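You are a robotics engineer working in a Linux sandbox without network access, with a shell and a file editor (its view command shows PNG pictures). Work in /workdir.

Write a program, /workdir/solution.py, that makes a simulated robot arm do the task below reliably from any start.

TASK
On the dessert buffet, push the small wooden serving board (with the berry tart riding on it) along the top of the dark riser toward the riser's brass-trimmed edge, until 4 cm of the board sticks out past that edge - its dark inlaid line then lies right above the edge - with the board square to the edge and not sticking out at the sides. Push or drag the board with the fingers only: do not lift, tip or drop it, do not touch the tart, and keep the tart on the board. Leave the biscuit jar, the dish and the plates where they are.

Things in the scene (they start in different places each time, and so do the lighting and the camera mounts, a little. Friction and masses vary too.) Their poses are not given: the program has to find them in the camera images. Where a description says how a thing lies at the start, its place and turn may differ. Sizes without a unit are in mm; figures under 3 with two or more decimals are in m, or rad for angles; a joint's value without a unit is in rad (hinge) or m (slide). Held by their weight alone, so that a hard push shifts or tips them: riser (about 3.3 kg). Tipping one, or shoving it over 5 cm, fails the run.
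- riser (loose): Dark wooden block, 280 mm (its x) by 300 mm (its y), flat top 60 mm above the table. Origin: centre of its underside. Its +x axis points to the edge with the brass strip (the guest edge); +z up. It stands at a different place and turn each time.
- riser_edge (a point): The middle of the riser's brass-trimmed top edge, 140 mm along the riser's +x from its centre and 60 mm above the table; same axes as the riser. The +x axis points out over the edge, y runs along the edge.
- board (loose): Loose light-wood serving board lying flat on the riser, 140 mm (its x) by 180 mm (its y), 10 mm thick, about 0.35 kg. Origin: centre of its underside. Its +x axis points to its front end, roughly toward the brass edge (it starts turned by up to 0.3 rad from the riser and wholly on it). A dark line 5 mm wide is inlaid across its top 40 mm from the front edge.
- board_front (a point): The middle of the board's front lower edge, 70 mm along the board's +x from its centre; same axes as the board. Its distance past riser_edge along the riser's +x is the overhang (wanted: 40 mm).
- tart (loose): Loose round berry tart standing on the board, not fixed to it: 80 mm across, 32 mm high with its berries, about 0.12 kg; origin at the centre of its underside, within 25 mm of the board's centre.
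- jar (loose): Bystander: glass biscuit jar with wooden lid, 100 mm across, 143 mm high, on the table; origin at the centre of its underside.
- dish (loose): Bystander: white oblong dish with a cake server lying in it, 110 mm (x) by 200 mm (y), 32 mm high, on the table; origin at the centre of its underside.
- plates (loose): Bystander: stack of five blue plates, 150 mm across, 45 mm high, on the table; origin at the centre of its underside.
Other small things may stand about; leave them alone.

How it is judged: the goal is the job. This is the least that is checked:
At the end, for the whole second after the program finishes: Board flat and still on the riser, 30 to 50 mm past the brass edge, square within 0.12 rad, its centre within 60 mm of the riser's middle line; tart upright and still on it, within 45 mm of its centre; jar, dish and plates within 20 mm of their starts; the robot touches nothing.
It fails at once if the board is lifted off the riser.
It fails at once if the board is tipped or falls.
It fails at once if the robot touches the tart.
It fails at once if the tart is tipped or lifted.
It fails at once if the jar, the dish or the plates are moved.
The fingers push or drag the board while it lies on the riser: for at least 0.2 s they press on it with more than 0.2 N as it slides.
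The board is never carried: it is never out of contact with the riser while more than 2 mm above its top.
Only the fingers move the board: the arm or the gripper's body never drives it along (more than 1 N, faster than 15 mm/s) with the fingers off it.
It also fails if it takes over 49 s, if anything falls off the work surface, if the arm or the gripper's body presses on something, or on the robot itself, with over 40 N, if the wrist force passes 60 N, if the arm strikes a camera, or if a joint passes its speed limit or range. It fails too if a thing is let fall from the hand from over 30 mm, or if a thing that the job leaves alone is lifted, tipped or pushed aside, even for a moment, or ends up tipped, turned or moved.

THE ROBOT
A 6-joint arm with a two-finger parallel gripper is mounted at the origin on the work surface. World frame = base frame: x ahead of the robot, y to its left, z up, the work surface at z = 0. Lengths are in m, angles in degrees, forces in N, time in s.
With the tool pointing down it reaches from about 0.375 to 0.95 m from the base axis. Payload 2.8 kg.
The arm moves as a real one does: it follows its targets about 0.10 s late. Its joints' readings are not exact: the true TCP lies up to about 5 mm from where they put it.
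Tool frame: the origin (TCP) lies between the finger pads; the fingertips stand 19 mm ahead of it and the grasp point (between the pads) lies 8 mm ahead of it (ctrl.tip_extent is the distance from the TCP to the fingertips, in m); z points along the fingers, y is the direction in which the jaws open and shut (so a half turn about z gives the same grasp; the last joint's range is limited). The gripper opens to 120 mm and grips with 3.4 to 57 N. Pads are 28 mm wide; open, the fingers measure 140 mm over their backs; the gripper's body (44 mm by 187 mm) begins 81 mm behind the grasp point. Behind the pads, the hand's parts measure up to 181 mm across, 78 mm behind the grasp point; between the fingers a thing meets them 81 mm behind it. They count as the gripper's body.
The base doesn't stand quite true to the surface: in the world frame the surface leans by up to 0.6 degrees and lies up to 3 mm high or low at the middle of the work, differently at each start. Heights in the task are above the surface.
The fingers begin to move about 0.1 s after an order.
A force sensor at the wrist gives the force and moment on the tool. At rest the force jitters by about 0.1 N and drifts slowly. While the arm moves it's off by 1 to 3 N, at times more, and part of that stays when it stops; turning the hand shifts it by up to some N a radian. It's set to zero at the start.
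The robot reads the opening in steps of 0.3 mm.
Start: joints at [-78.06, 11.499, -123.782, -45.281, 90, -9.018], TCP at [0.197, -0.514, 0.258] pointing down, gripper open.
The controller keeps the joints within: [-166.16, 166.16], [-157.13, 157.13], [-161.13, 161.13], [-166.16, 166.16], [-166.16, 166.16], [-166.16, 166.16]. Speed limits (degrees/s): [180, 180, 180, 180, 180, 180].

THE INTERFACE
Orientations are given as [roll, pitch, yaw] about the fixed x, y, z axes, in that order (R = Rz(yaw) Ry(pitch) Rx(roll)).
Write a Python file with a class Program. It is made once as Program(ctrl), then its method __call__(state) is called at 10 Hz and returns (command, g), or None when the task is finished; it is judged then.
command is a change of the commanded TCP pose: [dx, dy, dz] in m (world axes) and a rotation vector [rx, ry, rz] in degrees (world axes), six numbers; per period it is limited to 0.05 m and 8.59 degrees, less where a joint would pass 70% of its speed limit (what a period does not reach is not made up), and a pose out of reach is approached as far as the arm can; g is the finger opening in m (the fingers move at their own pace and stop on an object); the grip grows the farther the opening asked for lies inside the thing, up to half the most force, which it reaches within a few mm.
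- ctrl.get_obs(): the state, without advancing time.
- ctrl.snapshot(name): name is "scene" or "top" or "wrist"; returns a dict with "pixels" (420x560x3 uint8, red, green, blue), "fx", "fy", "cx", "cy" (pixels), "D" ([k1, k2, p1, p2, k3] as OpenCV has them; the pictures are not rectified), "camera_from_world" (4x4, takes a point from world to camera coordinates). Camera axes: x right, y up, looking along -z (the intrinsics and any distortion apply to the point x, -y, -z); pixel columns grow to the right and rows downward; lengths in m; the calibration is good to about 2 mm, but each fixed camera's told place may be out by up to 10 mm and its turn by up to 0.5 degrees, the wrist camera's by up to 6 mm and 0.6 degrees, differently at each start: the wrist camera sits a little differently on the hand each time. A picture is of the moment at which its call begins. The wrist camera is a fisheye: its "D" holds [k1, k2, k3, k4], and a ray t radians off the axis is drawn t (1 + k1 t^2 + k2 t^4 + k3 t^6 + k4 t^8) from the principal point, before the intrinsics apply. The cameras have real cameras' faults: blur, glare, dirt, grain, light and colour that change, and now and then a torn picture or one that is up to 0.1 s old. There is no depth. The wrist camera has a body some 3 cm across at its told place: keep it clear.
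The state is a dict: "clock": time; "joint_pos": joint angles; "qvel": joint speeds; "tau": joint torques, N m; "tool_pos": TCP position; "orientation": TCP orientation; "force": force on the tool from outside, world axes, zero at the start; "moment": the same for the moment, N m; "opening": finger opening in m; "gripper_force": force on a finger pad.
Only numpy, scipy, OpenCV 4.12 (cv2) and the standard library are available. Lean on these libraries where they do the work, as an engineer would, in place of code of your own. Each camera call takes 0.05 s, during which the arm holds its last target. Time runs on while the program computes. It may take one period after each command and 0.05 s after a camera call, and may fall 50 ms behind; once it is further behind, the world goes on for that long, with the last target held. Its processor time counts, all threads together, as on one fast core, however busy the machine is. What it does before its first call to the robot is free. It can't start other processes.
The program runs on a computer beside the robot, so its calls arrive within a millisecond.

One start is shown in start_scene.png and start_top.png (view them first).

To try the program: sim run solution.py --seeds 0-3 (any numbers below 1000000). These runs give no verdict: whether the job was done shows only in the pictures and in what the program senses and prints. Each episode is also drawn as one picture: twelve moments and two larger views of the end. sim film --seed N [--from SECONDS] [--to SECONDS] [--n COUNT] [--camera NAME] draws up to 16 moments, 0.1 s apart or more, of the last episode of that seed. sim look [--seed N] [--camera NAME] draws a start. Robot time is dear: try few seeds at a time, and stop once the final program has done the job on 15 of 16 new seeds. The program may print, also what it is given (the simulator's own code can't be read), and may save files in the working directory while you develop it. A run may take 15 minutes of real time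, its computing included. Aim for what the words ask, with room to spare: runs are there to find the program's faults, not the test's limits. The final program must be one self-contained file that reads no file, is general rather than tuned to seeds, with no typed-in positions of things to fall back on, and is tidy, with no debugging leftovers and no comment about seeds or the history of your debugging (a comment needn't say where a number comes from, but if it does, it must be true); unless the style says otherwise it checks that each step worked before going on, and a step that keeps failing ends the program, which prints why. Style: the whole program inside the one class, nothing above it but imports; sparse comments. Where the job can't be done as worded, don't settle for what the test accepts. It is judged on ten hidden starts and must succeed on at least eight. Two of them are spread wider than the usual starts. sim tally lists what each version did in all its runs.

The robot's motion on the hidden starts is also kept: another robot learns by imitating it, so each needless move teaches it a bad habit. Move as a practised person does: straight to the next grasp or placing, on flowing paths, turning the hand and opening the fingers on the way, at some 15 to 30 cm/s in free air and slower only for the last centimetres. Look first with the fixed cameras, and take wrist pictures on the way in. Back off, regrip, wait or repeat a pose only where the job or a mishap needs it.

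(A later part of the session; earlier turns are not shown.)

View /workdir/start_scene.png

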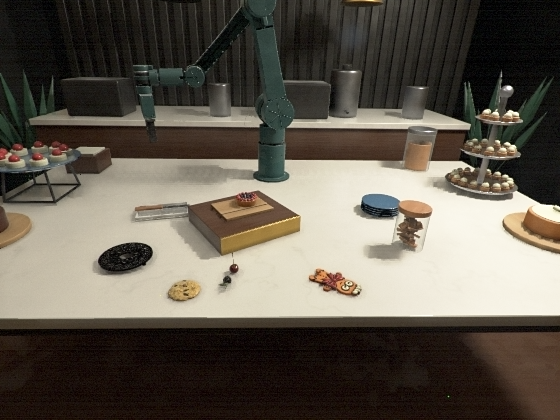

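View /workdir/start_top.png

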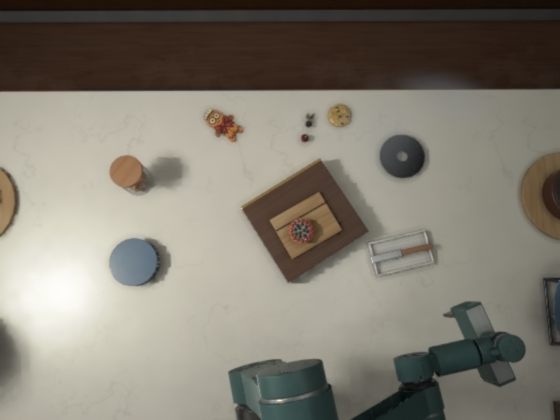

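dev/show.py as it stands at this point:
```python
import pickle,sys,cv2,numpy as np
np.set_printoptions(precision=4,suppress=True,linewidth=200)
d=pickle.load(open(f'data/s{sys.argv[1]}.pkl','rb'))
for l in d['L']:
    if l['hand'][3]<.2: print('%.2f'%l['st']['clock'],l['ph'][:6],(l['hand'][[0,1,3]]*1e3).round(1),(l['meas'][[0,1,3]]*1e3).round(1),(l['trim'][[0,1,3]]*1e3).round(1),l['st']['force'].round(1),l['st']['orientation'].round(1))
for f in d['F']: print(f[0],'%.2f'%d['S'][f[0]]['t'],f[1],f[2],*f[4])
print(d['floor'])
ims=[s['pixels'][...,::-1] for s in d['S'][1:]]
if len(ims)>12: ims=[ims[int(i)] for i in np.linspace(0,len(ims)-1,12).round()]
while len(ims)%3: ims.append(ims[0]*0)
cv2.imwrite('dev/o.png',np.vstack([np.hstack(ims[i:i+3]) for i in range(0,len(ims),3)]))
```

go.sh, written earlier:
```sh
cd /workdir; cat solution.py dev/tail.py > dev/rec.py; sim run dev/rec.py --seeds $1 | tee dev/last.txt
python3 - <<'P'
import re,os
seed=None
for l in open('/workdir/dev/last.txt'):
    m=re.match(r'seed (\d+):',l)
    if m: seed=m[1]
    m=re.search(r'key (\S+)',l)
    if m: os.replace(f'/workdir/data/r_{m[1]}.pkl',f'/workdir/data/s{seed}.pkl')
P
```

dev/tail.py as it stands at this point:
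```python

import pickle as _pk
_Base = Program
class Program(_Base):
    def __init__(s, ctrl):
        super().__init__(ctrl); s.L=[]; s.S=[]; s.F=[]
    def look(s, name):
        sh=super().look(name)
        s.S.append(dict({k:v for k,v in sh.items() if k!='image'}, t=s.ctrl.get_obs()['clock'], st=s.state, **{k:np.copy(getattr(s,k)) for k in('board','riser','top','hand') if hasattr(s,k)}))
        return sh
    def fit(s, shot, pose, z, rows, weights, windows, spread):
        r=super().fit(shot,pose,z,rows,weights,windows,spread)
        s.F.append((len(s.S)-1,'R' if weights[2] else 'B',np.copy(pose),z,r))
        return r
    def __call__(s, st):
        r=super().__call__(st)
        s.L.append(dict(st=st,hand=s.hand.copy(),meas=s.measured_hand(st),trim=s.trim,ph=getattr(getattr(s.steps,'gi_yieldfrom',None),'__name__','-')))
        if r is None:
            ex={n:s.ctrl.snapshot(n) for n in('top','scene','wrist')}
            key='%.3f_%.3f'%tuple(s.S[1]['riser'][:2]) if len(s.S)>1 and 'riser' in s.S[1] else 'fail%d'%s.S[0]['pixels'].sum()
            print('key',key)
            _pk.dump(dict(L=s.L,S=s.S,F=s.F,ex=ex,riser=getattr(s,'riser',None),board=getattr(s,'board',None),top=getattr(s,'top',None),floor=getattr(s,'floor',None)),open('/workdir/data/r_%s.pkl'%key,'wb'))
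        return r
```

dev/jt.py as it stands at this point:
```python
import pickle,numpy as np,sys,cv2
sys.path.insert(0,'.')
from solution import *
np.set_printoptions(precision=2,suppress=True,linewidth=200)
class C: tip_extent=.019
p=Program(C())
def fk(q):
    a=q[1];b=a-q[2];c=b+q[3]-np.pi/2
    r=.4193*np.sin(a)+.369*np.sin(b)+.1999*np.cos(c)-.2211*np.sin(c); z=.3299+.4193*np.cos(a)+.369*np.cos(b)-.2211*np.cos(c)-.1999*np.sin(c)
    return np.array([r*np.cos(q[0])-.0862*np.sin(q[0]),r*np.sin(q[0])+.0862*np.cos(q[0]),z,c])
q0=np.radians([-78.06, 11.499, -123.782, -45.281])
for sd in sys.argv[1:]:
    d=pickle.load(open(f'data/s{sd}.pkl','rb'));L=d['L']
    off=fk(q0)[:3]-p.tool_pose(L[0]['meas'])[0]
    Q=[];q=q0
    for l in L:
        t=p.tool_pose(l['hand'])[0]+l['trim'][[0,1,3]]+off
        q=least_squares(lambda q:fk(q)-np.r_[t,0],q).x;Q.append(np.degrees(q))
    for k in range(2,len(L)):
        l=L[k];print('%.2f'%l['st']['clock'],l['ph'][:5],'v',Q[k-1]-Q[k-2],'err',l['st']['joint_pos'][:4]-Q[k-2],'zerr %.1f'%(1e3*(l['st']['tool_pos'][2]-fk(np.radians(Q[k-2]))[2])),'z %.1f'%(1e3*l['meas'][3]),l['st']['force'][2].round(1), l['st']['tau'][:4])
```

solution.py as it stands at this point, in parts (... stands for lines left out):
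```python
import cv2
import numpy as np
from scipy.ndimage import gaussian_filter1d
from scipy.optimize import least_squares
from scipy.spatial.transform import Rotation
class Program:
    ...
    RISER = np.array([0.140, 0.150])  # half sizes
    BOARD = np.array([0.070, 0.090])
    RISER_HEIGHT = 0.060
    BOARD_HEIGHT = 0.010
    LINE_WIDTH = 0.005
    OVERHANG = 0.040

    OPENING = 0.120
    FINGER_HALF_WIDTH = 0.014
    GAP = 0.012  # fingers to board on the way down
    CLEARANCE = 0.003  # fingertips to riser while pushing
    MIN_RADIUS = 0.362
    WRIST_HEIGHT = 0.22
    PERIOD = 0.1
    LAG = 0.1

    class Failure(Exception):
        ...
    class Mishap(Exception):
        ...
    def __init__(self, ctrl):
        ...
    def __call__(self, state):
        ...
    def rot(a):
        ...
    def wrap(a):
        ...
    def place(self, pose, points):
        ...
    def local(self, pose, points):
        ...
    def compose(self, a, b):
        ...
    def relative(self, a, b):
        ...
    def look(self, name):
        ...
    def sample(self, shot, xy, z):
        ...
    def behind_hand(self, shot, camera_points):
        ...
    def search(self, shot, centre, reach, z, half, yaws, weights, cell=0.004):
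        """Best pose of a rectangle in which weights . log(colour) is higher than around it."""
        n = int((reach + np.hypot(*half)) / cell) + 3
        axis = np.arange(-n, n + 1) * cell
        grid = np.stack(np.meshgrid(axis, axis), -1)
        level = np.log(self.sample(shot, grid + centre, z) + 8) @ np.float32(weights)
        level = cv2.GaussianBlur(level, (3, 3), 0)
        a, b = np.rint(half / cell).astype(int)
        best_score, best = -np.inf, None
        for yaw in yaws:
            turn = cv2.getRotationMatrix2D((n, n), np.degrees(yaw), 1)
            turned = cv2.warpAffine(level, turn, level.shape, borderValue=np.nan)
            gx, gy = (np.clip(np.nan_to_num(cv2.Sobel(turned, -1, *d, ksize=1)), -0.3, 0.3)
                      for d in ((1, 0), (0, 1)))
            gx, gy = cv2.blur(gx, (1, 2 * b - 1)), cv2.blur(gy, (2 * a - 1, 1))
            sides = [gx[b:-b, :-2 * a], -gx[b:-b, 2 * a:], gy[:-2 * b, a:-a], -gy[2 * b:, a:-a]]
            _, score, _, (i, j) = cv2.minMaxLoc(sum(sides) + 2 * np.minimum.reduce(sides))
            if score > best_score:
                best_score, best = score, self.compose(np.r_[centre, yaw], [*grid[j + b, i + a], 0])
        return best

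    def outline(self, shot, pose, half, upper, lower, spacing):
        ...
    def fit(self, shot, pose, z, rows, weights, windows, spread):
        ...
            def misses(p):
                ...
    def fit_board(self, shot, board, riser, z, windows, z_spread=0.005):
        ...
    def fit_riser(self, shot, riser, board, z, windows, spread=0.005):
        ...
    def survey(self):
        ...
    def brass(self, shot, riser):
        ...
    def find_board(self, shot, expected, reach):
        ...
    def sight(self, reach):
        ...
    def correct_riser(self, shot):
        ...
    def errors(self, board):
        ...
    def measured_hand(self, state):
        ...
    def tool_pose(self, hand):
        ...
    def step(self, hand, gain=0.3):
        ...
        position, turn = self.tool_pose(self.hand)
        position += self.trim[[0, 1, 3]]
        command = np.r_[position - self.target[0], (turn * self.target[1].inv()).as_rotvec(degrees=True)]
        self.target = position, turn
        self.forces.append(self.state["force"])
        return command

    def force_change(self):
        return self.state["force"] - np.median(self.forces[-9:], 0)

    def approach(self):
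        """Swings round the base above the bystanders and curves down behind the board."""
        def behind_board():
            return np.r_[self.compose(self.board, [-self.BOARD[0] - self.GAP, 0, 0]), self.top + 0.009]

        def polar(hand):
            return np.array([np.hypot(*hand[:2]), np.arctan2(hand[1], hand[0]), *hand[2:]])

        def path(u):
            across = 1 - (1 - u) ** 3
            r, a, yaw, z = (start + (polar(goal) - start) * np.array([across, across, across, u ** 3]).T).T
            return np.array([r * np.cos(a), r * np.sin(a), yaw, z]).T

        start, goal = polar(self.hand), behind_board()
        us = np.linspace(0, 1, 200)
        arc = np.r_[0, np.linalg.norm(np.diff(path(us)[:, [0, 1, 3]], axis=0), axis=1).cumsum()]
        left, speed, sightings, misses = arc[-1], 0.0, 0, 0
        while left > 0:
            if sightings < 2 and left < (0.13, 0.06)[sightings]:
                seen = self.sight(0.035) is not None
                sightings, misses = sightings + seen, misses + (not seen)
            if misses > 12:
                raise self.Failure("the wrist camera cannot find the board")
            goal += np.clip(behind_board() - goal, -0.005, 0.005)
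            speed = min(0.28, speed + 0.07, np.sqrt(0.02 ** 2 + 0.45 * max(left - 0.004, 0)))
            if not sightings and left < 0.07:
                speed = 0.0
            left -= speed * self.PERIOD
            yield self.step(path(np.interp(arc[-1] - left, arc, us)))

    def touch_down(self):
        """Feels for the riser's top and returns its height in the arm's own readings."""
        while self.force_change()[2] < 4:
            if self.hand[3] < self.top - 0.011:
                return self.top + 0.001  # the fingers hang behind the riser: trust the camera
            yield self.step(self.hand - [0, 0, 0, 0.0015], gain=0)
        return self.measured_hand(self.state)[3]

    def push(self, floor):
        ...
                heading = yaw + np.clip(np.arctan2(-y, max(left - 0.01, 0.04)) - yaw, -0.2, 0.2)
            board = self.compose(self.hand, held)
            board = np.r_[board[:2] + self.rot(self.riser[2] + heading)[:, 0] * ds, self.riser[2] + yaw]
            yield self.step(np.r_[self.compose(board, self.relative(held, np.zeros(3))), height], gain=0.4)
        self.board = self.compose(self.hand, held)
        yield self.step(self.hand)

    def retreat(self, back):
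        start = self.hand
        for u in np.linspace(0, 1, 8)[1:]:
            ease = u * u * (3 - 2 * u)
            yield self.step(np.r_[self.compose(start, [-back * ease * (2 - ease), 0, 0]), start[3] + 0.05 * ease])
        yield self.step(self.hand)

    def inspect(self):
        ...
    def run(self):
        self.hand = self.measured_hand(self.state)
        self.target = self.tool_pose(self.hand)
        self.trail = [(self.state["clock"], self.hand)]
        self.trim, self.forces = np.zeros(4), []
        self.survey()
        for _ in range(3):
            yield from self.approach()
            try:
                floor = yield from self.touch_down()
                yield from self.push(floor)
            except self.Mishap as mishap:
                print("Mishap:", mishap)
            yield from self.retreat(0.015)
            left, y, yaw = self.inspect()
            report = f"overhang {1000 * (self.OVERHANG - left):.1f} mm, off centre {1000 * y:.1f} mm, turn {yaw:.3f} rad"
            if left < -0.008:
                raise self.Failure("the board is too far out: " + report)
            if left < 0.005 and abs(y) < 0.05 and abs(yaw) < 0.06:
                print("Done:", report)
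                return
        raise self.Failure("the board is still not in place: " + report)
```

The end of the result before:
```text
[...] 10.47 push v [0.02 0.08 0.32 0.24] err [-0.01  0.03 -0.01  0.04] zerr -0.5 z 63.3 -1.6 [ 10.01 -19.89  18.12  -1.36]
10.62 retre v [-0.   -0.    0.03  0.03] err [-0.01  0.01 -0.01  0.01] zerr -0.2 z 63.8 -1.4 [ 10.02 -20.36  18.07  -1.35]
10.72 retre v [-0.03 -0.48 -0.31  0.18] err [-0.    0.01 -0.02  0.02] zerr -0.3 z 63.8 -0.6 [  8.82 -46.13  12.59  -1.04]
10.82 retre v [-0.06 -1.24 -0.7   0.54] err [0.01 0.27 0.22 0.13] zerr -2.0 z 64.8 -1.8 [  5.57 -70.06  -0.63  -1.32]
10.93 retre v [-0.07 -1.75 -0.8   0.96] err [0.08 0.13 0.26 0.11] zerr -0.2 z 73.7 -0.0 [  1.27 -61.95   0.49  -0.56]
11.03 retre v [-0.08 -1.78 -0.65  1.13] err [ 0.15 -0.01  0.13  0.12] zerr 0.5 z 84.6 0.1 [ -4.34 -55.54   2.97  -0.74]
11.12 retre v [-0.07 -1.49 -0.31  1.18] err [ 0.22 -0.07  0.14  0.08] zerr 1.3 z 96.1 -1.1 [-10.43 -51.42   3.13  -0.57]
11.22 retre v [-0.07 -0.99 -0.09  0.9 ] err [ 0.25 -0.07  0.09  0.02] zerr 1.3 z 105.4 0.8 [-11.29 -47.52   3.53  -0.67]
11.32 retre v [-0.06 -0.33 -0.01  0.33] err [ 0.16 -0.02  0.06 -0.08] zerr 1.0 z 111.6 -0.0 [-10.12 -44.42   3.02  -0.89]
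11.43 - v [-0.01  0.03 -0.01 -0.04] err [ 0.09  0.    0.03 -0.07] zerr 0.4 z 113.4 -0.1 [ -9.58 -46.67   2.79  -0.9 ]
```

```bash
cd /workdir; python3 - <<'E'
s=open('solution.py').read()
def rep(a,b):
    global s
    assert s.count(a)==1,a
    s=s.replace(a,b)
def between(a,b,new):
    global s
    i=s.index(a);j=s.index(b,i);s=s[:i]+new+s[j:]
rep('''            sides = [gx[b:-b, :-2 * a], -gx[b:-b, 2 * a:], gy[:-2 * b, a:-a], -gy[2 * b:, a:-a]]
''','''            sides = [gx[span(0), span(-a)], -gx[span(0), span(a)], gy[span(-b), span(0)], -gy[span(b), span(0)]]
''')
rep('''[*grid[j + b, i + a], 0])''','''[(i - m) * cell, (j - m) * cell, 0])''')
rep('''        n = int((reach + np.hypot(*half)) / cell) + 3
''','''        def span(shift):
            return slice(n + shift - m, n + shift + m + 1)

        m = round(reach / cell)
        n = m + int(np.hypot(*half) / cell) + 3
''')
between('    def step(','    def force_change','''    def step(self, hand, gain=0.15):
        """The command that leads to a hand pose.

        The arm starts a little off its commanded pose; gain is how fast that offset is learnt.
        """
        times, poses = zip(*self.trail)
        due = [np.interp(self.state["clock"] - self.LAG, times, axis) for axis in np.transpose(poses)]
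        offset = (due - self.measured_hand(self.state)) * [1, 1, 0, 1]
        self.trim = np.clip(self.trim + gain * (offset - self.trim), -0.015, 0.015)
        self.hand = np.array(hand)
        now = self.ctrl.get_obs()["clock"]
        self.trail = self.trail[-6:] + [(now, poses[-1]), (now + self.PERIOD - 1e-3, self.hand + self.trim)]
        position, turn = self.tool_pose(self.hand)
        position += self.trim[[0, 1, 3]]
        command = np.r_[position - self.target[0], (turn * self.target[1].inv()).as_rotvec(degrees=True)]
        self.target = position, turn
        self.forces.append(self.state["force"])
        return command

''')
between('        left, speed, sightings, misses','    def retreat(','''        left, speed = arc[-1], 0.0
        seen, agreed, looks = None, False, 0
        while left > 0 and not (left < 0.015 and self.force_change()[2] > 6):
            # A picture may be late, so go on looking until two agree.
            if not agreed and left < (0.13 if seen is None else 0.075):
                looks += 1
                if looks > 12:
                    raise self.Failure("the wrist camera cannot find the board")
                if self.sight(0.036):
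                    now = np.r_[self.board[:2], self.top]
                    if seen is not None and np.abs(now - seen).max() < 0.005:
                        agreed, self.top = True, max(self.top, seen[2])
                    seen = now
            goal += np.clip(behind_board() - goal, -0.008, 0.008)
            speed = min(0.28, speed + 0.07, np.sqrt(0.02 ** 2 + 0.45 * max(left - 0.004, 0)))
            if not agreed and looks:
                speed = np.clip((left - 0.040) / self.PERIOD, 0, speed)
            left -= speed * self.PERIOD
            yield self.step(path(np.interp(arc[-1] - left, arc, us)))

    def touch_down(self):
        """Feels for the riser's top and returns its height in the arm's own readings."""
        while self.force_change()[2] < 3.5:
            if self.hand[3] < self.top - 0.011:
                return self.top + 0.001  # the fingers hang behind the riser: trust the camera
            yield self.step(self.hand - [0, 0, 0, 0.0014], gain=0.4)
        return self.measured_hand(self.state)[3]

    def track(self, held):
        """The board's pose in the hand's frame from a wrist picture, or None."""
        shot = self.look("wrist")
        found = self.find_board(shot, self.compose(shot["hand"], held), 0.016)
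        if not found:
            return None
        self.board, self.top = found
        if self.errors(self.board)[0] < 0.022:
            self.correct_riser(shot)
        return self.relative(shot["hand"], self.board)

    def advance(self, held, distance, steer):
        """The hand's next planar pose: it squares the board early and eases it to the middle line."""
        board = self.compose(self.hand, held)
        left, y, yaw = self.errors(board)
        heading = yaw
        if steer:
            yaw -= yaw * distance / max(left - 0.03, 0.02)
            heading = yaw + np.clip(np.arctan2(-y, max(left - 0.01, 0.04)) - yaw, -0.2, 0.2)
        board = np.r_[board[:2] + self.rot(self.riser[2] + heading)[:, 0] * distance, self.riser[2] + yaw]
        return self.compose(board, self.relative(held, np.zeros(3)))

    def push(self, floor):
        """Slides the board to its mark, checking on the way that it follows the fingers."""
        height = floor + self.CLEARANCE
        extra = 0.002  # the arm dips as it sets off
        free_force = np.median(self.forces[-9:], 0)
        yield self.step(np.r_[self.hand[:3], height + extra], gain=0)
        shot = self.sight(0.012)
        if shot:
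            self.correct_riser(shot)
        held = touching = np.array([self.BOARD[0], 0, 0])
        contact = self.errors(self.board)[0]
        next_look, level, speed, misses = contact - 0.018, None, 0.0, 0
        while (left := self.errors(self.compose(self.hand, held))[0]) > 0.0003:
            force = self.state["force"] - free_force
            if speed > 0.05 and force[2] > 7:
                height += 0.001
            if speed > 0.05 and np.hypot(*force[:2]) > 15:
                raise self.Mishap("the push is blocked")
            if left < next_look:
                seen = self.track(held)
                misses = misses + 1 if seen is None else 0
                if misses > 3:
                    raise self.Mishap("lost sight of the board")
                if seen is not None:
                    if (np.abs(seen - touching) > [0.010, 0.018, 0.07]).any():
                        raise self.Mishap("the board does not follow the fingers")
                    if level is not None:
                        height += np.clip(self.top - level, -0.001, 0.001)
                    stride = 0.040 if abs(seen[0] - held[0]) < 0.005 else 0.010
                    next_look = max(left - stride, 0.015) if left > 0.018 else 0.004 if left > 0.004 else 0
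                    held, level = seen, self.top
                    left = max(self.errors(self.compose(self.hand, held))[0], 0)
            speed = min(0.08, speed + 0.02, np.sqrt(0.14 * left))
            pose = self.advance(held, min(speed * self.PERIOD, left), left < contact)
            yield self.step(np.r_[pose, height + extra], gain=0.05)
            extra *= 0.8
        self.board = self.compose(self.hand, held)
        yield self.step(self.hand, gain=0)

''')
open('solution.py','w').write(s)
E
cat >> dev/tail.py <<'E'
E
python3 - <<'E'
s=open('/workdir/dev/tail.py').read()
s=s.replace("    def __call__(s, st):","    def push(s, floor):\n        s.floor=floor\n        yield from super().push(floor)\n    def __call__(s, st):")
open('/workdir/dev/tail.py','w').write(s)
E
cat > dev/sum.py <<'E'
import pickle,sys,numpy as np
sys.path.insert(0,'.')
from solution import *
class C: tip_extent=.019
p=Program(C())
np.set_printoptions(precision=1,suppress=True,linewidth=220)
for sd in sys.argv[1:]:
    d=pickle.load(open(f'data/s{sd}.pkl','rb'));L=d['L']
    P=[l for l in L if l['ph']=='push'];T=[l for l in L if l['ph']=='touch_down']
    s1=d['S'][1]
    print('==',sd,'riser',(s1['riser']*[1e3,1e3,57.3]),'rel',p.relative(s1['riser'],s1['board'])*[1e3,1e3,57.3],'rmin %.3f'%min(np.hypot(*l['st']['tool_pos'][:2]) for l in L),'j3 %.0f'%min(l['st']['joint_pos'][2] for l in L),'touchsteps',len(T),'pics',len(d['S']),'floor-top %.1f'%(1e3*(d['floor']-[s for s in d['S'] if s['t']<P[0]['st']['clock']+.2][-1]['top'])))
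    print(' z ',np.array([1e3*(l['meas'][3]-d['floor']) for l in P]))
    print(' fz',np.array([l['st']['force'][2] for l in P]).round().astype(int))
    print(' top',np.array([f[4][1]*1e3 for f in d['F'][2:] if f[1]=='B']))
E
bash dev/go.sh 1-4; python3 dev/sum.py 1 2 3 4
```

```text
seed 1: ran (9.53 s, 0.08 s of it while the program computed)
  peaks (forces smoothed over 0.04 s; joint_speed as a share of its limit): {'wrist_N': 19.24, 'joint_speed': 0.26}
  printed:
    Done: overhang 39.9 mm, off centre -0.9 mm, turn 0.002 rad
    key 0.541_-0.018
seed 2: ran (9.19 s, 0.09 s of it while the program computed)
  peaks (forces smoothed over 0.04 s; joint_speed as a share of its limit): {'wrist_N': 17.34, 'joint_speed': 0.39}
  printed:
    Done: overhang 40.2 mm, off centre 0.9 mm, turn -0.002 rad
    key 0.460_-0.104
seed 3: ran (10.42 s, 0.12 s of it while the program computed)
  peaks (forces smoothed over 0.04 s; joint_speed as a share of its limit): {'wrist_N': 15.39, 'joint_speed': 0.28}
  printed:
    Done: overhang 39.8 mm, off centre -2.0 mm, turn -0.007 rad
    key 0.576_0.053
seed 4: ran (9.3 s, 0.05 s of it while the program computed)
  peaks (forces smoothed over 0.04 s; joint_speed as a share of its limit): {'wrist_N': 15.18, 'joint_speed': 0.28}
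  printed:
    Done: overhang 39.6 mm, off centre -1.5 mm, turn -0.002 rad
    key 0.516_0.010
seed 1 drawn, picture: /workdir/pics/film_17_1.png
seed 2 drawn, picture: /workdir/pics/film_17_2.png
seed 3 drawn, picture: /workdir/pics/film_17_3.png
seed 4 drawn, picture: /workdir/pics/film_17_4.png
4 run
== 1 riser [540.8 -18.   35.9] rel [-27.1  -5.2  -3. ] rmin 0.456 j3 -144 touchsteps 9 pics 10 floor-top -1.6
 z  [ 0.  -0.   4.   3.3  3.8  4.3  4.6  5.8  6.9  5.7  4.6  3.9  3.5  3.2  2.9  2.7  2.7  2.6  2.6  2.5  2.6  2.6  2.5  2.5  2.5  2.5  2.5]
 fz [ 7 12  1  0  0  0 -1  0  3  1  2  1  2  2  2  1  1  1  1  0  3  1  2  0  0  1  1]
 top [64.3 62.3 63.3 63.2 62.9 62.7 62.6 62.5 62.4]
== 2 riser [ 459.6 -104.2  -32.9] rel [-16.8  11.3 -15.5] rmin 0.374 j3 -157 touchsteps 6 pics 9 floor-top 2.2
 z  [ 0.  -0.1  3.4  3.5  3.6  3.6  3.6  3.6  3.6  3.3  3.3  3.3  3.2  3.2  3.   2.7  2.7  2.8  3.2  3.7  4.6  4.7  5.2  4.7  3.4  2.8]
 fz [16 10  1  0  1  1  3  1  3  1  2  2  2  3  3  0  0  0 -1  0  3 -1  1  2  2  2]
 top [58.9 58.4 60.3 60.2 60.  60.  59.8 59.9]
== 3 riser [575.8  53.2   6.7] rel [-37.4  -2.7 -11.7] rmin 0.443 j3 -146 touchsteps 11 pics 11 floor-top -4.5
 z  [ 0.  -0.   4.   3.4  3.8  3.9  4.2  5.3  6.9  6.   5.   4.1  3.6  3.2  3.   3.1  3.2  3.3  3.4  3.5  3.6  3.7  3.7  3.9  4.   4.   4.1  4.1]
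 fz [ 7 11  0  0 -1  2 -1 -1  2  2  1  1  2  3  0  0  0  0  0  2 -1 -1 -1  1 -1 -1  0 -1]
 top [63.1 62.9 62.3 62.1 62.4 62.8 63.3 63.5 63.5 63.5]
== 4 riser [516.3  10.1 -33.9] rel [-17.2  -4.7 -11.2] rmin 0.442 j3 -146 touchsteps 3 pics 10 floor-top 5.2
 z  [ 0.  -0.   2.2  1.7  2.5  3.   3.   3.7  4.7  5.   5.6  4.8  3.8  3.   2.4  2.3  2.3  2.3  2.3  2.3  2.2  2.2  2.2  2.2  2.3]
 fz [ 9 13  1  0  0  1  1  0  2 -1  2  2  2  3  2  1  1  1  0  3  2  1  1  1  0]
 top [60.1 59.9 60.9 61.  60.8 60.7 60.6 60.6 60.6]
```

View /workdir/pics/film_17_2.png

```bash
cd /workdir; sed -i 's/CLEARANCE = 0.003 /CLEARANCE = 0.0025 /' solution.py; bash dev/go.sh 10-15; python3 dev/sum.py 10 11 12 13 14 15
```

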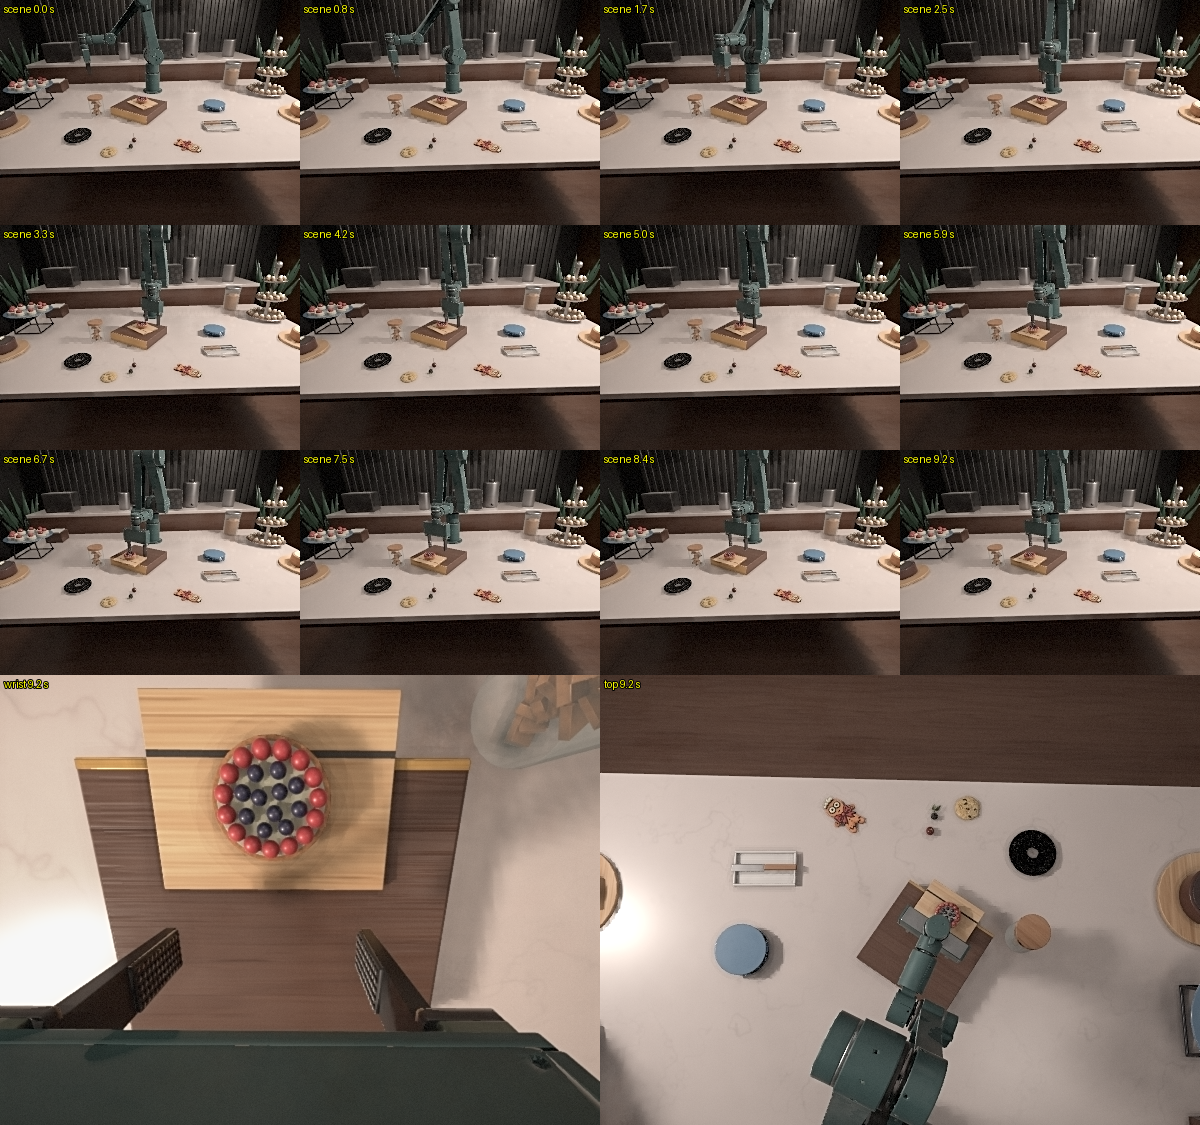

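```text
seed 10: ran (8.84 s, 0.09 s of it while the program computed)
  peaks (forces smoothed over 0.04 s; joint_speed as a share of its limit): {'wrist_N': 12.61, 'joint_speed': 0.35}
  printed:
    Done: overhang 39.6 mm, off centre -3.0 mm, turn 0.004 rad
    key 0.504_-0.130
seed 11: ran (9.74 s, 0.09 s of it while the program computed)
  peaks (forces smoothed over 0.04 s; joint_speed as a share of its limit): {'wrist_N': 9.98, 'joint_speed': 0.39}
  printed:
    Done: overhang 40.1 mm, off centre 1.1 mm, turn -0.004 rad
    key 0.437_-0.011
seed 12: ran (10.97 s, 0.07 s of it while the program computed)
  peaks (forces smoothed over 0.04 s; joint_speed as a share of its limit): {'wrist_N': 13.74, 'joint_speed': 0.25}
  printed:
    Done: overhang 39.7 mm, off centre -6.5 mm, turn -0.027 rad
    key 0.478_0.149
seed 13: ran (10.04 s, 0.09 s of it while the program computed)
  peaks (forces smoothed over 0.04 s; joint_speed as a share of its limit): {'wrist_N': 10.09, 'joint_speed': 0.29}
  printed:
    Done: overhang 39.6 mm, off centre -0.4 mm, turn -0.022 rad
    key 0.557_-0.038
seed 14: ran (9.86 s, 0.16 s of it while the program computed)
  peaks (forces smoothed over 0.04 s; joint_speed as a share of its limit): {'wrist_N': 15.55, 'joint_speed': 0.39}
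  printed:
    Done: overhang 39.9 mm, off centre -1.5 mm, turn -0.001 rad
    key 0.465_0.088
seed 15: ran (9.78 s, 0.08 s of it while the program computed)
  peaks (forces smoothed over 0.04 s; joint_speed as a share of its limit): {'wrist_N': 16.75, 'joint_speed': 0.35}
  printed:
    Done: overhang 39.6 mm, off centre -5.0 mm, turn -0.011 rad
    key 0.469_-0.006
seed 10 drawn, picture: /workdir/pics/film_23_10.png
seed 11 drawn, picture: /workdir/pics/film_23_11.png
seed 12 drawn, picture: /workdir/pics/film_23_12.png
seed 13 drawn, picture: /workdir/pics/film_23_13.png
seed 14 drawn, picture: /workdir/pics/film_23_14.png
seed 15 drawn, picture: /workdir/pics/film_23_15.png
6 run
== 10 riser [ 504.2 -130.4  -28.3] rel [-21.4 -17.5  11.8] rmin 0.397 j3 -153 touchsteps 5 pics 10 floor-top 2.4
 z  [ 0.  -0.   2.2  2.7  2.9  3.1  3.   2.9  3.3  2.8  3.2  3.8  4.7  5.5  4.2  2.7  2.5  2.2  2.1  2.   1.8  1.5  1.5  1.5  1.5  1.5]
 fz [ 6 10  0  0  0  1  1  0  2  0  0  1  0  0  1  2  1  1  2  2  2  2  1  0  1  0]
 top [61.7 60.4 61.5 61.3 61.  60.8 60.7 60.7 60.6]
== 11 riser [437.5 -11.3 -37.5] rel [-36.8  22.6 -13. ] rmin 0.380 j3 -156 touchsteps 4 pics 10 floor-top 3.0
 z  [ 0.  -0.   1.5  2.   2.2  2.3  2.4  2.4  2.3  2.3  2.3  2.2  2.2  2.1  2.   2.   2.1  2.2  2.2  2.3  2.7  2.7  2.8  2.9  2.9  2.9  3.   3.2]
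 fz [ 4  9  0  0  0  0  1  1  3  2  2  3  2  2  3 -1  0  0 -1 -1  2  0  0  2  1  0 -1  0]
 top [55.1 54.8 56.1 56.3 56.6 56.9 56.9 57.  56.9]
== 12 riser [478.1 148.7 -26. ] rel [-26.6 -12.3 -13.2] rmin 0.425 j3 -149 touchsteps 13 pics 11 floor-top -7.4
 z  [ 0.  -0.1  3.7  3.5  2.8  3.2  3.2  3.2  3.3  3.2  3.3  3.4  3.5  4.1  4.1  4.7  5.2  4.7  3.8  3.2  2.9  2.9  2.9  2.9  3.   3. ]
 fz [7 8 1 1 1 3 0 1 4 3 2 2 0 4 0 0 3 4 3 3 2 2 1 2 0 0]
 top [76.  68.2 64.8 65.7 65.8 66.3 66.5 66.6 66.6 66.6]
== 13 riser [556.9 -37.6 -19.2] rel [-39.1  22.6 -17. ] rmin 0.433 j3 -147 touchsteps 9 pics 10 floor-top -2.0
 z  [ 0.  -0.   3.9  3.3  3.5  3.6  3.6  4.   4.9  5.   5.7  5.6  5.2  4.2  3.1  2.2  2.2  2.1  2.   2.   1.9  1.5  1.5  1.7  1.7  1.7  1.6]
 fz [ 4  3  1  0  1  4  0  0  2 -2  1  3  3  2  2  2  1  2  1  2  2  0  0  2  1  1  1]
 top [64.8 64.6 65.8 65.8 65.5 65.2 65.2 65.  65.2]
== 14 riser [464.5  88.3  29.4] rel [-14.5   3.5   7.3] rmin 0.371 j3 -157 touchsteps 10 pics 9 floor-top -2.6
 z  [ 0.  -0.1  3.8  3.2  3.2  3.3  3.3  3.3  3.4  3.   3.   3.   3.   2.9  2.7  2.4  3.1  3.7  4.5  5.4  4.9  3.9  3.5  3.   2.7]
 fz [12  6  0  0  0  0 -1  0  1  1  0  1  0  1  2  0 -1  0 -1 -1  1  1  1  1  1]
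 top [63.5 61.2 62.2 62.2 62.4 62.6 62.5 62.6]
== 15 riser [468.9  -6.1 -36.5] rel [-17.9 -17.2  -5.2] rmin 0.379 j3 -156 touchsteps 11 pics 9 floor-top -3.9
 z  [ 0.  -0.1  3.9  3.4  3.3  3.3  3.2  3.2  3.5  3.1  3.1  3.1  3.   2.9  2.8  2.4  2.8  3.2  3.8  4.4  5.2  4.2  3.5  2.8]
 fz [14  6  1  0  0  1  1 -1  2  1  0  2  2  3  2 -1  0  0 -1  0  2  2  2  2]
 top [63.7 61.9 63.  62.9 62.9 63.  62.8 62.6]
```

```bash
cd /workdir; python3 dev/show.py 13 | grep -E ' [BR] \['; python3 dev/show.py 12 | grep -E 'push| [BR] \['
```

View /workdir/dev/o.png

```text
0 0.05 B [ 0.5275 -0.0028 -0.6632] [ 0.5274 -0.0034 -0.6324] 0.06000028764423945 [40 40 31 31  0]
0 0.05 R [ 0.5544 -0.0367 -0.3142] [ 0.5569 -0.0376 -0.3353] 0.060000573531568 [70 41 65 66  0]
1 2.69 B [ 0.5115 -0.0115 -0.6324] [ 0.5113 -0.0129 -0.6358] 0.0648462750539523 [40 40 30 31 39]
2 3.04 B [ 0.5113 -0.0129 -0.6358] [ 0.5106 -0.013  -0.6375] 0.06463455465351019 [ 0 40 30 31 34]
3 4.89 B [ 0.5194 -0.0146 -0.6375] [ 0.5108 -0.0126 -0.6367] 0.06584224347356683 [ 0 22 25 22 10]
3 4.89 R [ 0.5401 -0.047  -0.3397] [ 0.5377 -0.047  -0.3427] 0.06584222673266871 [ 0 41 16  7  0]
4 5.54 B [ 0.5289 -0.0238 -0.6126] [ 0.5248 -0.0225 -0.6116] 0.06580168830131267 [ 0 22 26 24 35]
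5 6.19 B [ 0.5673 -0.0459 -0.4847] [ 0.5671 -0.0461 -0.485 ] 0.06553448790288242 [ 0 22 26 25 35]
6 6.84 B [ 0.6083 -0.0681 -0.3666] [ 0.6083 -0.0682 -0.3662] 0.06524459185594189 [ 0 22 26 25 35]
7 7.19 B [ 0.6268 -0.072  -0.3496] [ 0.6254 -0.0758 -0.3496] 0.06515026040123667 [ 0 22 22 23 36]
7 7.19 R [ 0.5377 -0.047  -0.3427] [ 0.5362 -0.0477 -0.3084] 0.06515028095354684 [11  0  0 21  0]
8 7.54 B [ 0.6368 -0.0799 -0.3349] [ 0.6368 -0.0799 -0.3347] 0.06504841126500067 [ 0 22 19 20 35]
8 7.54 R [ 0.5362 -0.0477 -0.3084] [ 0.5361 -0.0479 -0.3067] 0.06504842480117999 [15  0  0 20  0]
9 8.59 B [ 0.6408 -0.0811 -0.3295] [ 0.6408 -0.0816 -0.3312] 0.06523810155229406 [ 0 40 19 20 33]
9 8.59 R [ 0.5361 -0.0479 -0.3067] [ 0.5365 -0.0479 -0.3093] 0.06523792903239607 [19  0 23 22  0]
5.77 push [386.7 195.6  65.3] [387.5 195.8  60.8] [-1.   5.  -6.8] [-3.5 -1.9  6.6] [-179.9   -0.   -39.2]
5.87 push [388.3 194.4  65.3] [387.5 195.8  60.8] [-1.   5.  -6.9] [-5.4 -3.9  8.3] [-179.9   -0.1  -39.2]
6.02 push [391.4 191.8  64.9] [388.4 196.2  64.5] [-1.1  5.  -6.8] [ 0.2 -0.3  0.8] [-179.8   -0.1  -39.2]
6.12 push [396.  188.   64.6] [387.6 196.   64.3] [-1.   4.9 -6.8] [-0.1 -0.1  1.2] [180.    0.  -39.1]
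6.22 push [402.2 183.   64.4] [389.1 193.1  63.7] [-0.9  4.9 -6.7] [-1.   0.6  1.1] [179.8   0.1 -39. ]
6.32 push [408.6 178.4  64.2] [395.  189.1  64. ] [-0.9  4.8 -6.7] [-3.1  0.5  2.8] [180.    0.1 -39.1]
6.42 push [415.  173.9  64. ] [401.8 183.4  64. ] [-0.9  4.8 -6.7] [-0.9 -0.4 -0.5] [180.    0.1 -38.9]
6.52 push [421.5 169.5  63.9] [408.6 178.3  64.1] [-0.9  4.8 -6.7] [-1.9  0.1  1.4] [180.    0.1 -38.1]
6.67 push [428.  165.2  63.8] [415.8 173.3  64.1] [-0.9  4.8 -6.7] [-3.4  0.6  3.7] [-180.     0.1  -37. ]
6.77 push [434.6 161.   63.7] [421.8 169.3  64. ] [-0.9  4.8 -6.7] [-1.2  0.5  2.5] [-180.     0.1  -35.9]
6.87 push [441.3 157.   63.6] [428.5 164.9  64.1] [-0.9  4.9 -6.7] [-2.1  0.6  2.2] [-180.     0.   -34.9]
6.97 push [448.1 153.1  63.6] [435.1 160.7  64.2] [-1.   4.9 -6.7] [-0.6  1.5  1.6] [-180.     0.   -33.8]
7.07 push [454.9 149.3  63.9] [441.9 156.7  64.4] [-1.   4.9 -6.8] [-0.3  0.5  0. ] [-180.     0.   -32.8]
7.22 push [461.9 145.7  63.9] [449.7 152.6  64.9] [-1.1  4.9 -6.8] [-3.7  0.7  3.8] [-179.9   -0.1  -31.6]
7.32 push [468.9 142.2  63.9] [455.6 149.2  64.9] [-1.1  4.9 -6.9] [-1.5 -0.5  0.1] [-179.9   -0.   -30.6]
7.42 push [476.  138.9  63.9] [463.1 145.6  65.6] [-1.2  4.9 -7. ] [-0.3 -1.   0.4] [-179.9   -0.1  -29.5]
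7.52 push [482.8 136.4  63.8] [470.6 142.1  66. ] [-1.3  4.9 -7.1] [-1.4  0.6  3.1] [-179.8   -0.2  -28.6]
7.62 push [489.  134.2  63.8] [477.6 139.   65.6] [-1.3  4.9 -7.1] [-2.2  0.5  4.1] [-179.8   -0.2  -27.8]
7.72 push [494.6 132.3  64.1] [483.7 136.4  64.7] [-1.4  4.9 -7.2] [-1.9  0.3  2.9] [-179.9   -0.1  -27.3]
7.87 push [499.5 130.5  64.1] [489.9 134.   64. ] [-1.4  4.9 -7.2] [-2.5  0.9  3.3] [-180.    -0.   -26.9]
7.97 push [502.6 129.5  64.2] [494.3 132.2  63.7] [-1.4  4.9 -7.2] [-1.7  0.6  1.5] [180.    0.  -26.8]
8.12 push [505.  128.7  64.2] [499.5 130.3  63.7] [-1.4  4.9 -7.1] [-2.8  0.3  2.4] [180.    0.  -26.7]
8.22 push [507.5 127.7  64.2] [502.1 129.4  63.8] [-1.4  4.9 -7.1] [-1.3  0.8  0.8] [180.    0.  -26.6]
8.37 push [509.2 127.   64.2] [504.8 128.5  63.8] [-1.4  4.9 -7.1] [-2.3 -0.1  1.5] [180.    0.  -26.4]
8.47 push [509.9 126.7  64.1] [507.  127.6  63.8] [-1.3  5.  -7.1] [-1.2  0.3  0.4] [180.    0.  -26.2]
8.57 push [509.9 126.7  64.1] [508.8 126.9  63.9] [-1.3  5.  -7.1] [-1.1  0.  -0.1] [180.   0. -26.]
0 0.05 B [ 0.4489  0.15   -0.6632] [ 0.4488  0.1493 -0.684 ] 0.059999918151293935 [40 40 31 31  0]
0 0.05 R [ 0.4758  0.1503 -0.4538] [ 0.4781  0.1487 -0.4538] 0.06000024721207143 [70 68 66 16  0]
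1 3.27 B [ 0.4519  0.1468 -0.684 ] [ 0.4474  0.1437 -0.6781] 0.07596940766146139 [40 38 27  0  8]
2 3.42 B [ 0.4519  0.1468 -0.684 ] [ 0.4511  0.1457 -0.6872] 0.06822270268910557 [40 40 17 14 39]
3 3.67 B [ 0.4511  0.1457 -0.6872] [ 0.4503  0.1438 -0.6847] 0.06483238984084866 [ 1 40 30 30 38]
4 5.92 B [ 0.4565  0.1387 -0.6847] [ 0.4501  0.1432 -0.6853] 0.06565173397769414 [ 0 22 25 22 16]
4 5.92 R [ 0.4794  0.1426 -0.4551] [ 0.4795  0.144  -0.4608] 0.0656517206782234 [ 0 24  0 30  0]
5 6.57 B [ 0.4669  0.1327 -0.6642] [ 0.4651  0.1335 -0.665 ] 0.06584934124737228 [ 0 22 27 25 33]
6 7.12 B [ 0.5022  0.1173 -0.5726] [ 0.5021  0.1171 -0.5714] 0.06627038845107935 [ 0 22 28 24 34]
7 7.77 B [ 0.5475  0.1028 -0.4755] [ 0.547   0.1021 -0.4766] 0.06653572073752881 [ 0 22 26 25 34]
8 8.02 B [ 0.5579  0.0985 -0.4679] [ 0.5579  0.0984 -0.4682] 0.06664902252735358 [ 0 22 22 22 33]
8 8.02 R [ 0.4795  0.144  -0.4608] [ 0.4745  0.1483 -0.456 ] 0.06664898765435515 [12  0  0 26  0]
9 8.27 B [ 0.5658  0.0958 -0.4647] [ 0.5658  0.0958 -0.465 ] 0.06664399496489791 [ 0 22 19 20 33]
9 8.27 R [ 0.4745  0.1483 -0.456 ] [ 0.4763  0.1446 -0.4256] 0.06664404031801435 [11  0  0 20  0]
10 9.52 B [ 0.574   0.0937 -0.4544] [ 0.5735  0.0936 -0.4554] 0.0666367349727532 [ 0 40 19 20 35]
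10 9.52 R [ 0.4763  0.1446 -0.4256] [ 0.4765  0.1451 -0.4289] 0.06663659266579593 [17  0 29 23  0]
```

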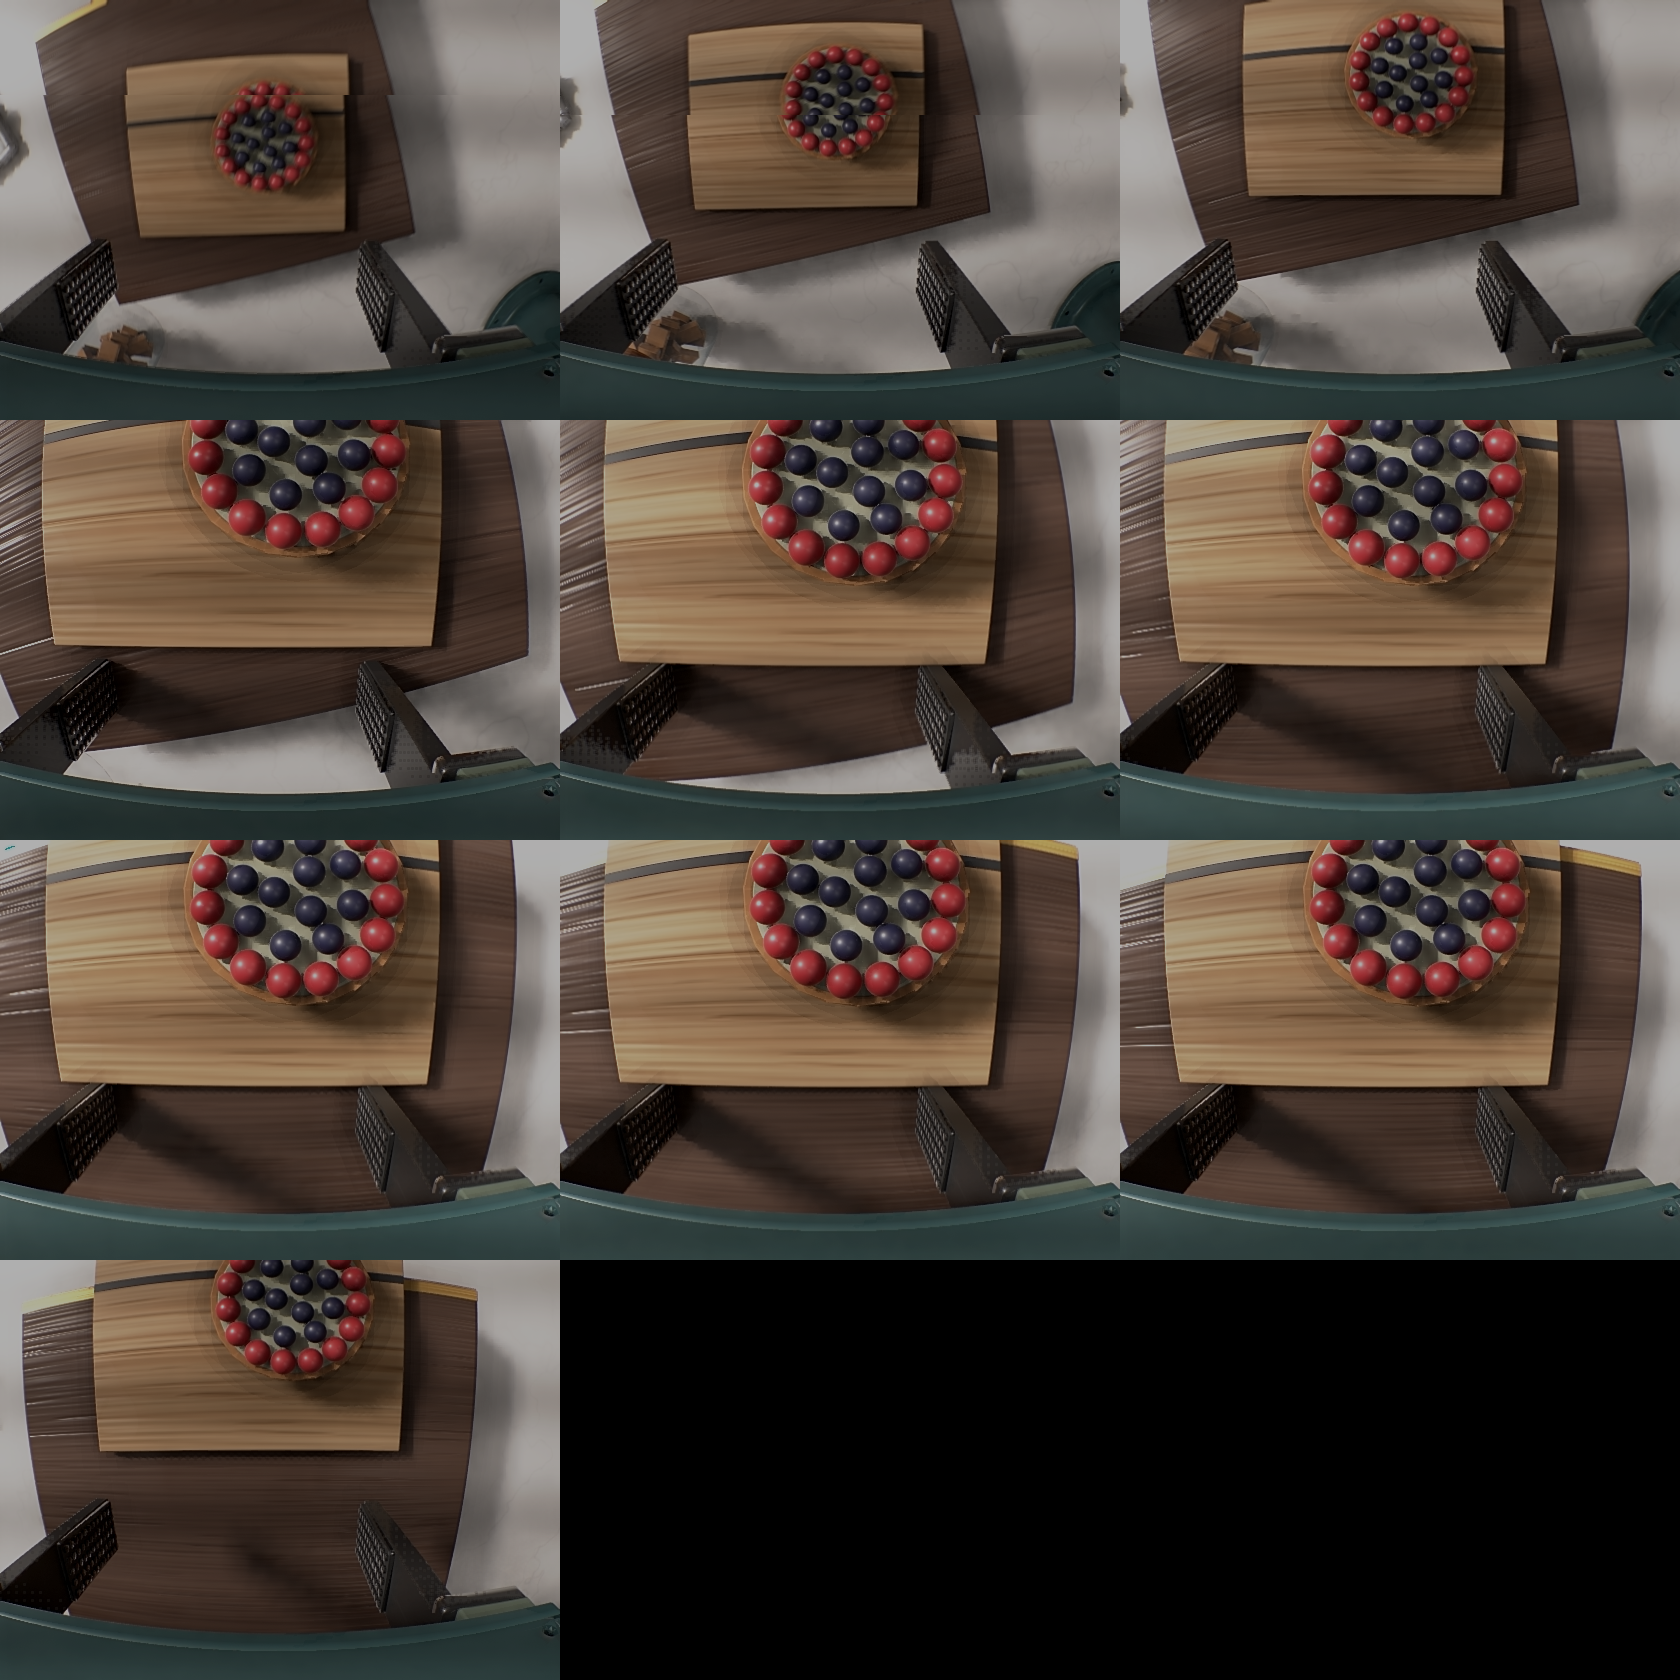

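```bash
cd /workdir; cat > dev/chk.py <<'E'
import pickle,sys,numpy as np
sys.path.insert(0,'.')
from solution import *
class C: tip_extent=.019
p=Program(C())
np.set_printoptions(precision=4,suppress=True,linewidth=220)
ims=[]
for sd in sys.argv[1:]:
    d=pickle.load(open(f'data/s{sd}.pkl','rb'));L=d['L']
    r0=d['S'][1]['riser']; s=dict(d['ex']['top'],name='top');s['image']=s['pixels'].astype('f4');s['eye']=np.linalg.inv(s['camera_from_world'])[:3,3]
    b=p.compose(r0,[.11,0,0])
    r1,sup=p.fit_riser(s,r0,b,.06,(.01,.005))
    b1,_,sb=p.fit_board(s,b,r1,.06,(.008,.004),1e-5)
    R=[f[4][0][2] for f in d['F'][2:] if f[1]=='R']
    P=[l for l in L if l['ph']=='push']
    print(sd,'moved',p.relative(r0,r1),sup,'wrist yaw',np.array(R)-r0[2],'j6',L[0]['st']['joint_pos'][5].round(1),P[0]['st']['joint_pos'][5].round(1),P[-1]['st']['joint_pos'][5].round(1))
    a=d['S'][0]['pixels'].astype(int);c=s['pixels'].astype(int)
    ims.append(np.abs(a-c*np.median(a)/np.median(c)).clip(0,85).astype('u1')[60:340,60:480]*3)
while len(ims)%4: ims.append(ims[0]*0)
cv2.imwrite('dev/o.png',np.vstack([np.hstack(ims[i:i+4]) for i in range(0,len(ims),4)]))
E
python3 dev/chk.py 1 2 3 4 10 11 12 13 14 15
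```

View /workdir/dev/o.png

```text
1 moved [0.0006 0.     0.0021] [18 35 49 66  0] wrist yaw [0.0064 0.0028 0.0027 0.002 ] j6 -9.0 -56.3 -45.9
2 moved [ 0.0008  0.0004 -0.0057] [ 5 40 66 60  0] wrist yaw [-0.0122 -0.0094 -0.01   -0.0097] j6 -9.0 33.7 9.5
3 moved [ 0.001  -0.      0.0022] [17 12 66 66  0] wrist yaw [-0.0112 -0.0057 -0.0047 -0.0037] j6 -9.0 2.4 -7.7
4 moved [-0.0002  0.      0.0012] [16 40 66 52  0] wrist yaw [0.008  0.0092 0.0088 0.0089] j6 -9.0 44.1 24.4
10 moved [-0.     -0.      0.0001] [15 38 66 65  0] wrist yaw [0.0047 0.0019 0.002  0.0018] j6 -9.0 -11.6 4.1
11 moved [-0.0002 -0.0002  0.0045] [16 40 66 53  0] wrist yaw [-0.0108 -0.0055 -0.0062 -0.006 ] j6 -9.0 54.2 24.7
12 moved [-0.0007  0.0002  0.0073] [ 9 39 66 12  0] wrist yaw [-0.007  -0.0022  0.0282  0.0249] j6 -9.0 56.1 31.4
13 moved [0.0009 0.0001 0.002 ] [14 18 66 66  0] wrist yaw [-0.0074  0.027   0.0286  0.026 ] j6 -9.0 30.9 5.0
14 moved [ 0.0018 -0.0003 -0.001 ] [ 9 42 65 63  0] wrist yaw [-0.0119 -0.0057 -0.0067 -0.0064] j6 -9.0 -46.6 -28.1
15 moved [-0.0002  0.0005 -0.002 ] [ 9 40 66 55  0] wrist yaw [-0.0035  0.0167  0.019   0.0173] j6 -9.0 37.5 23.9
```

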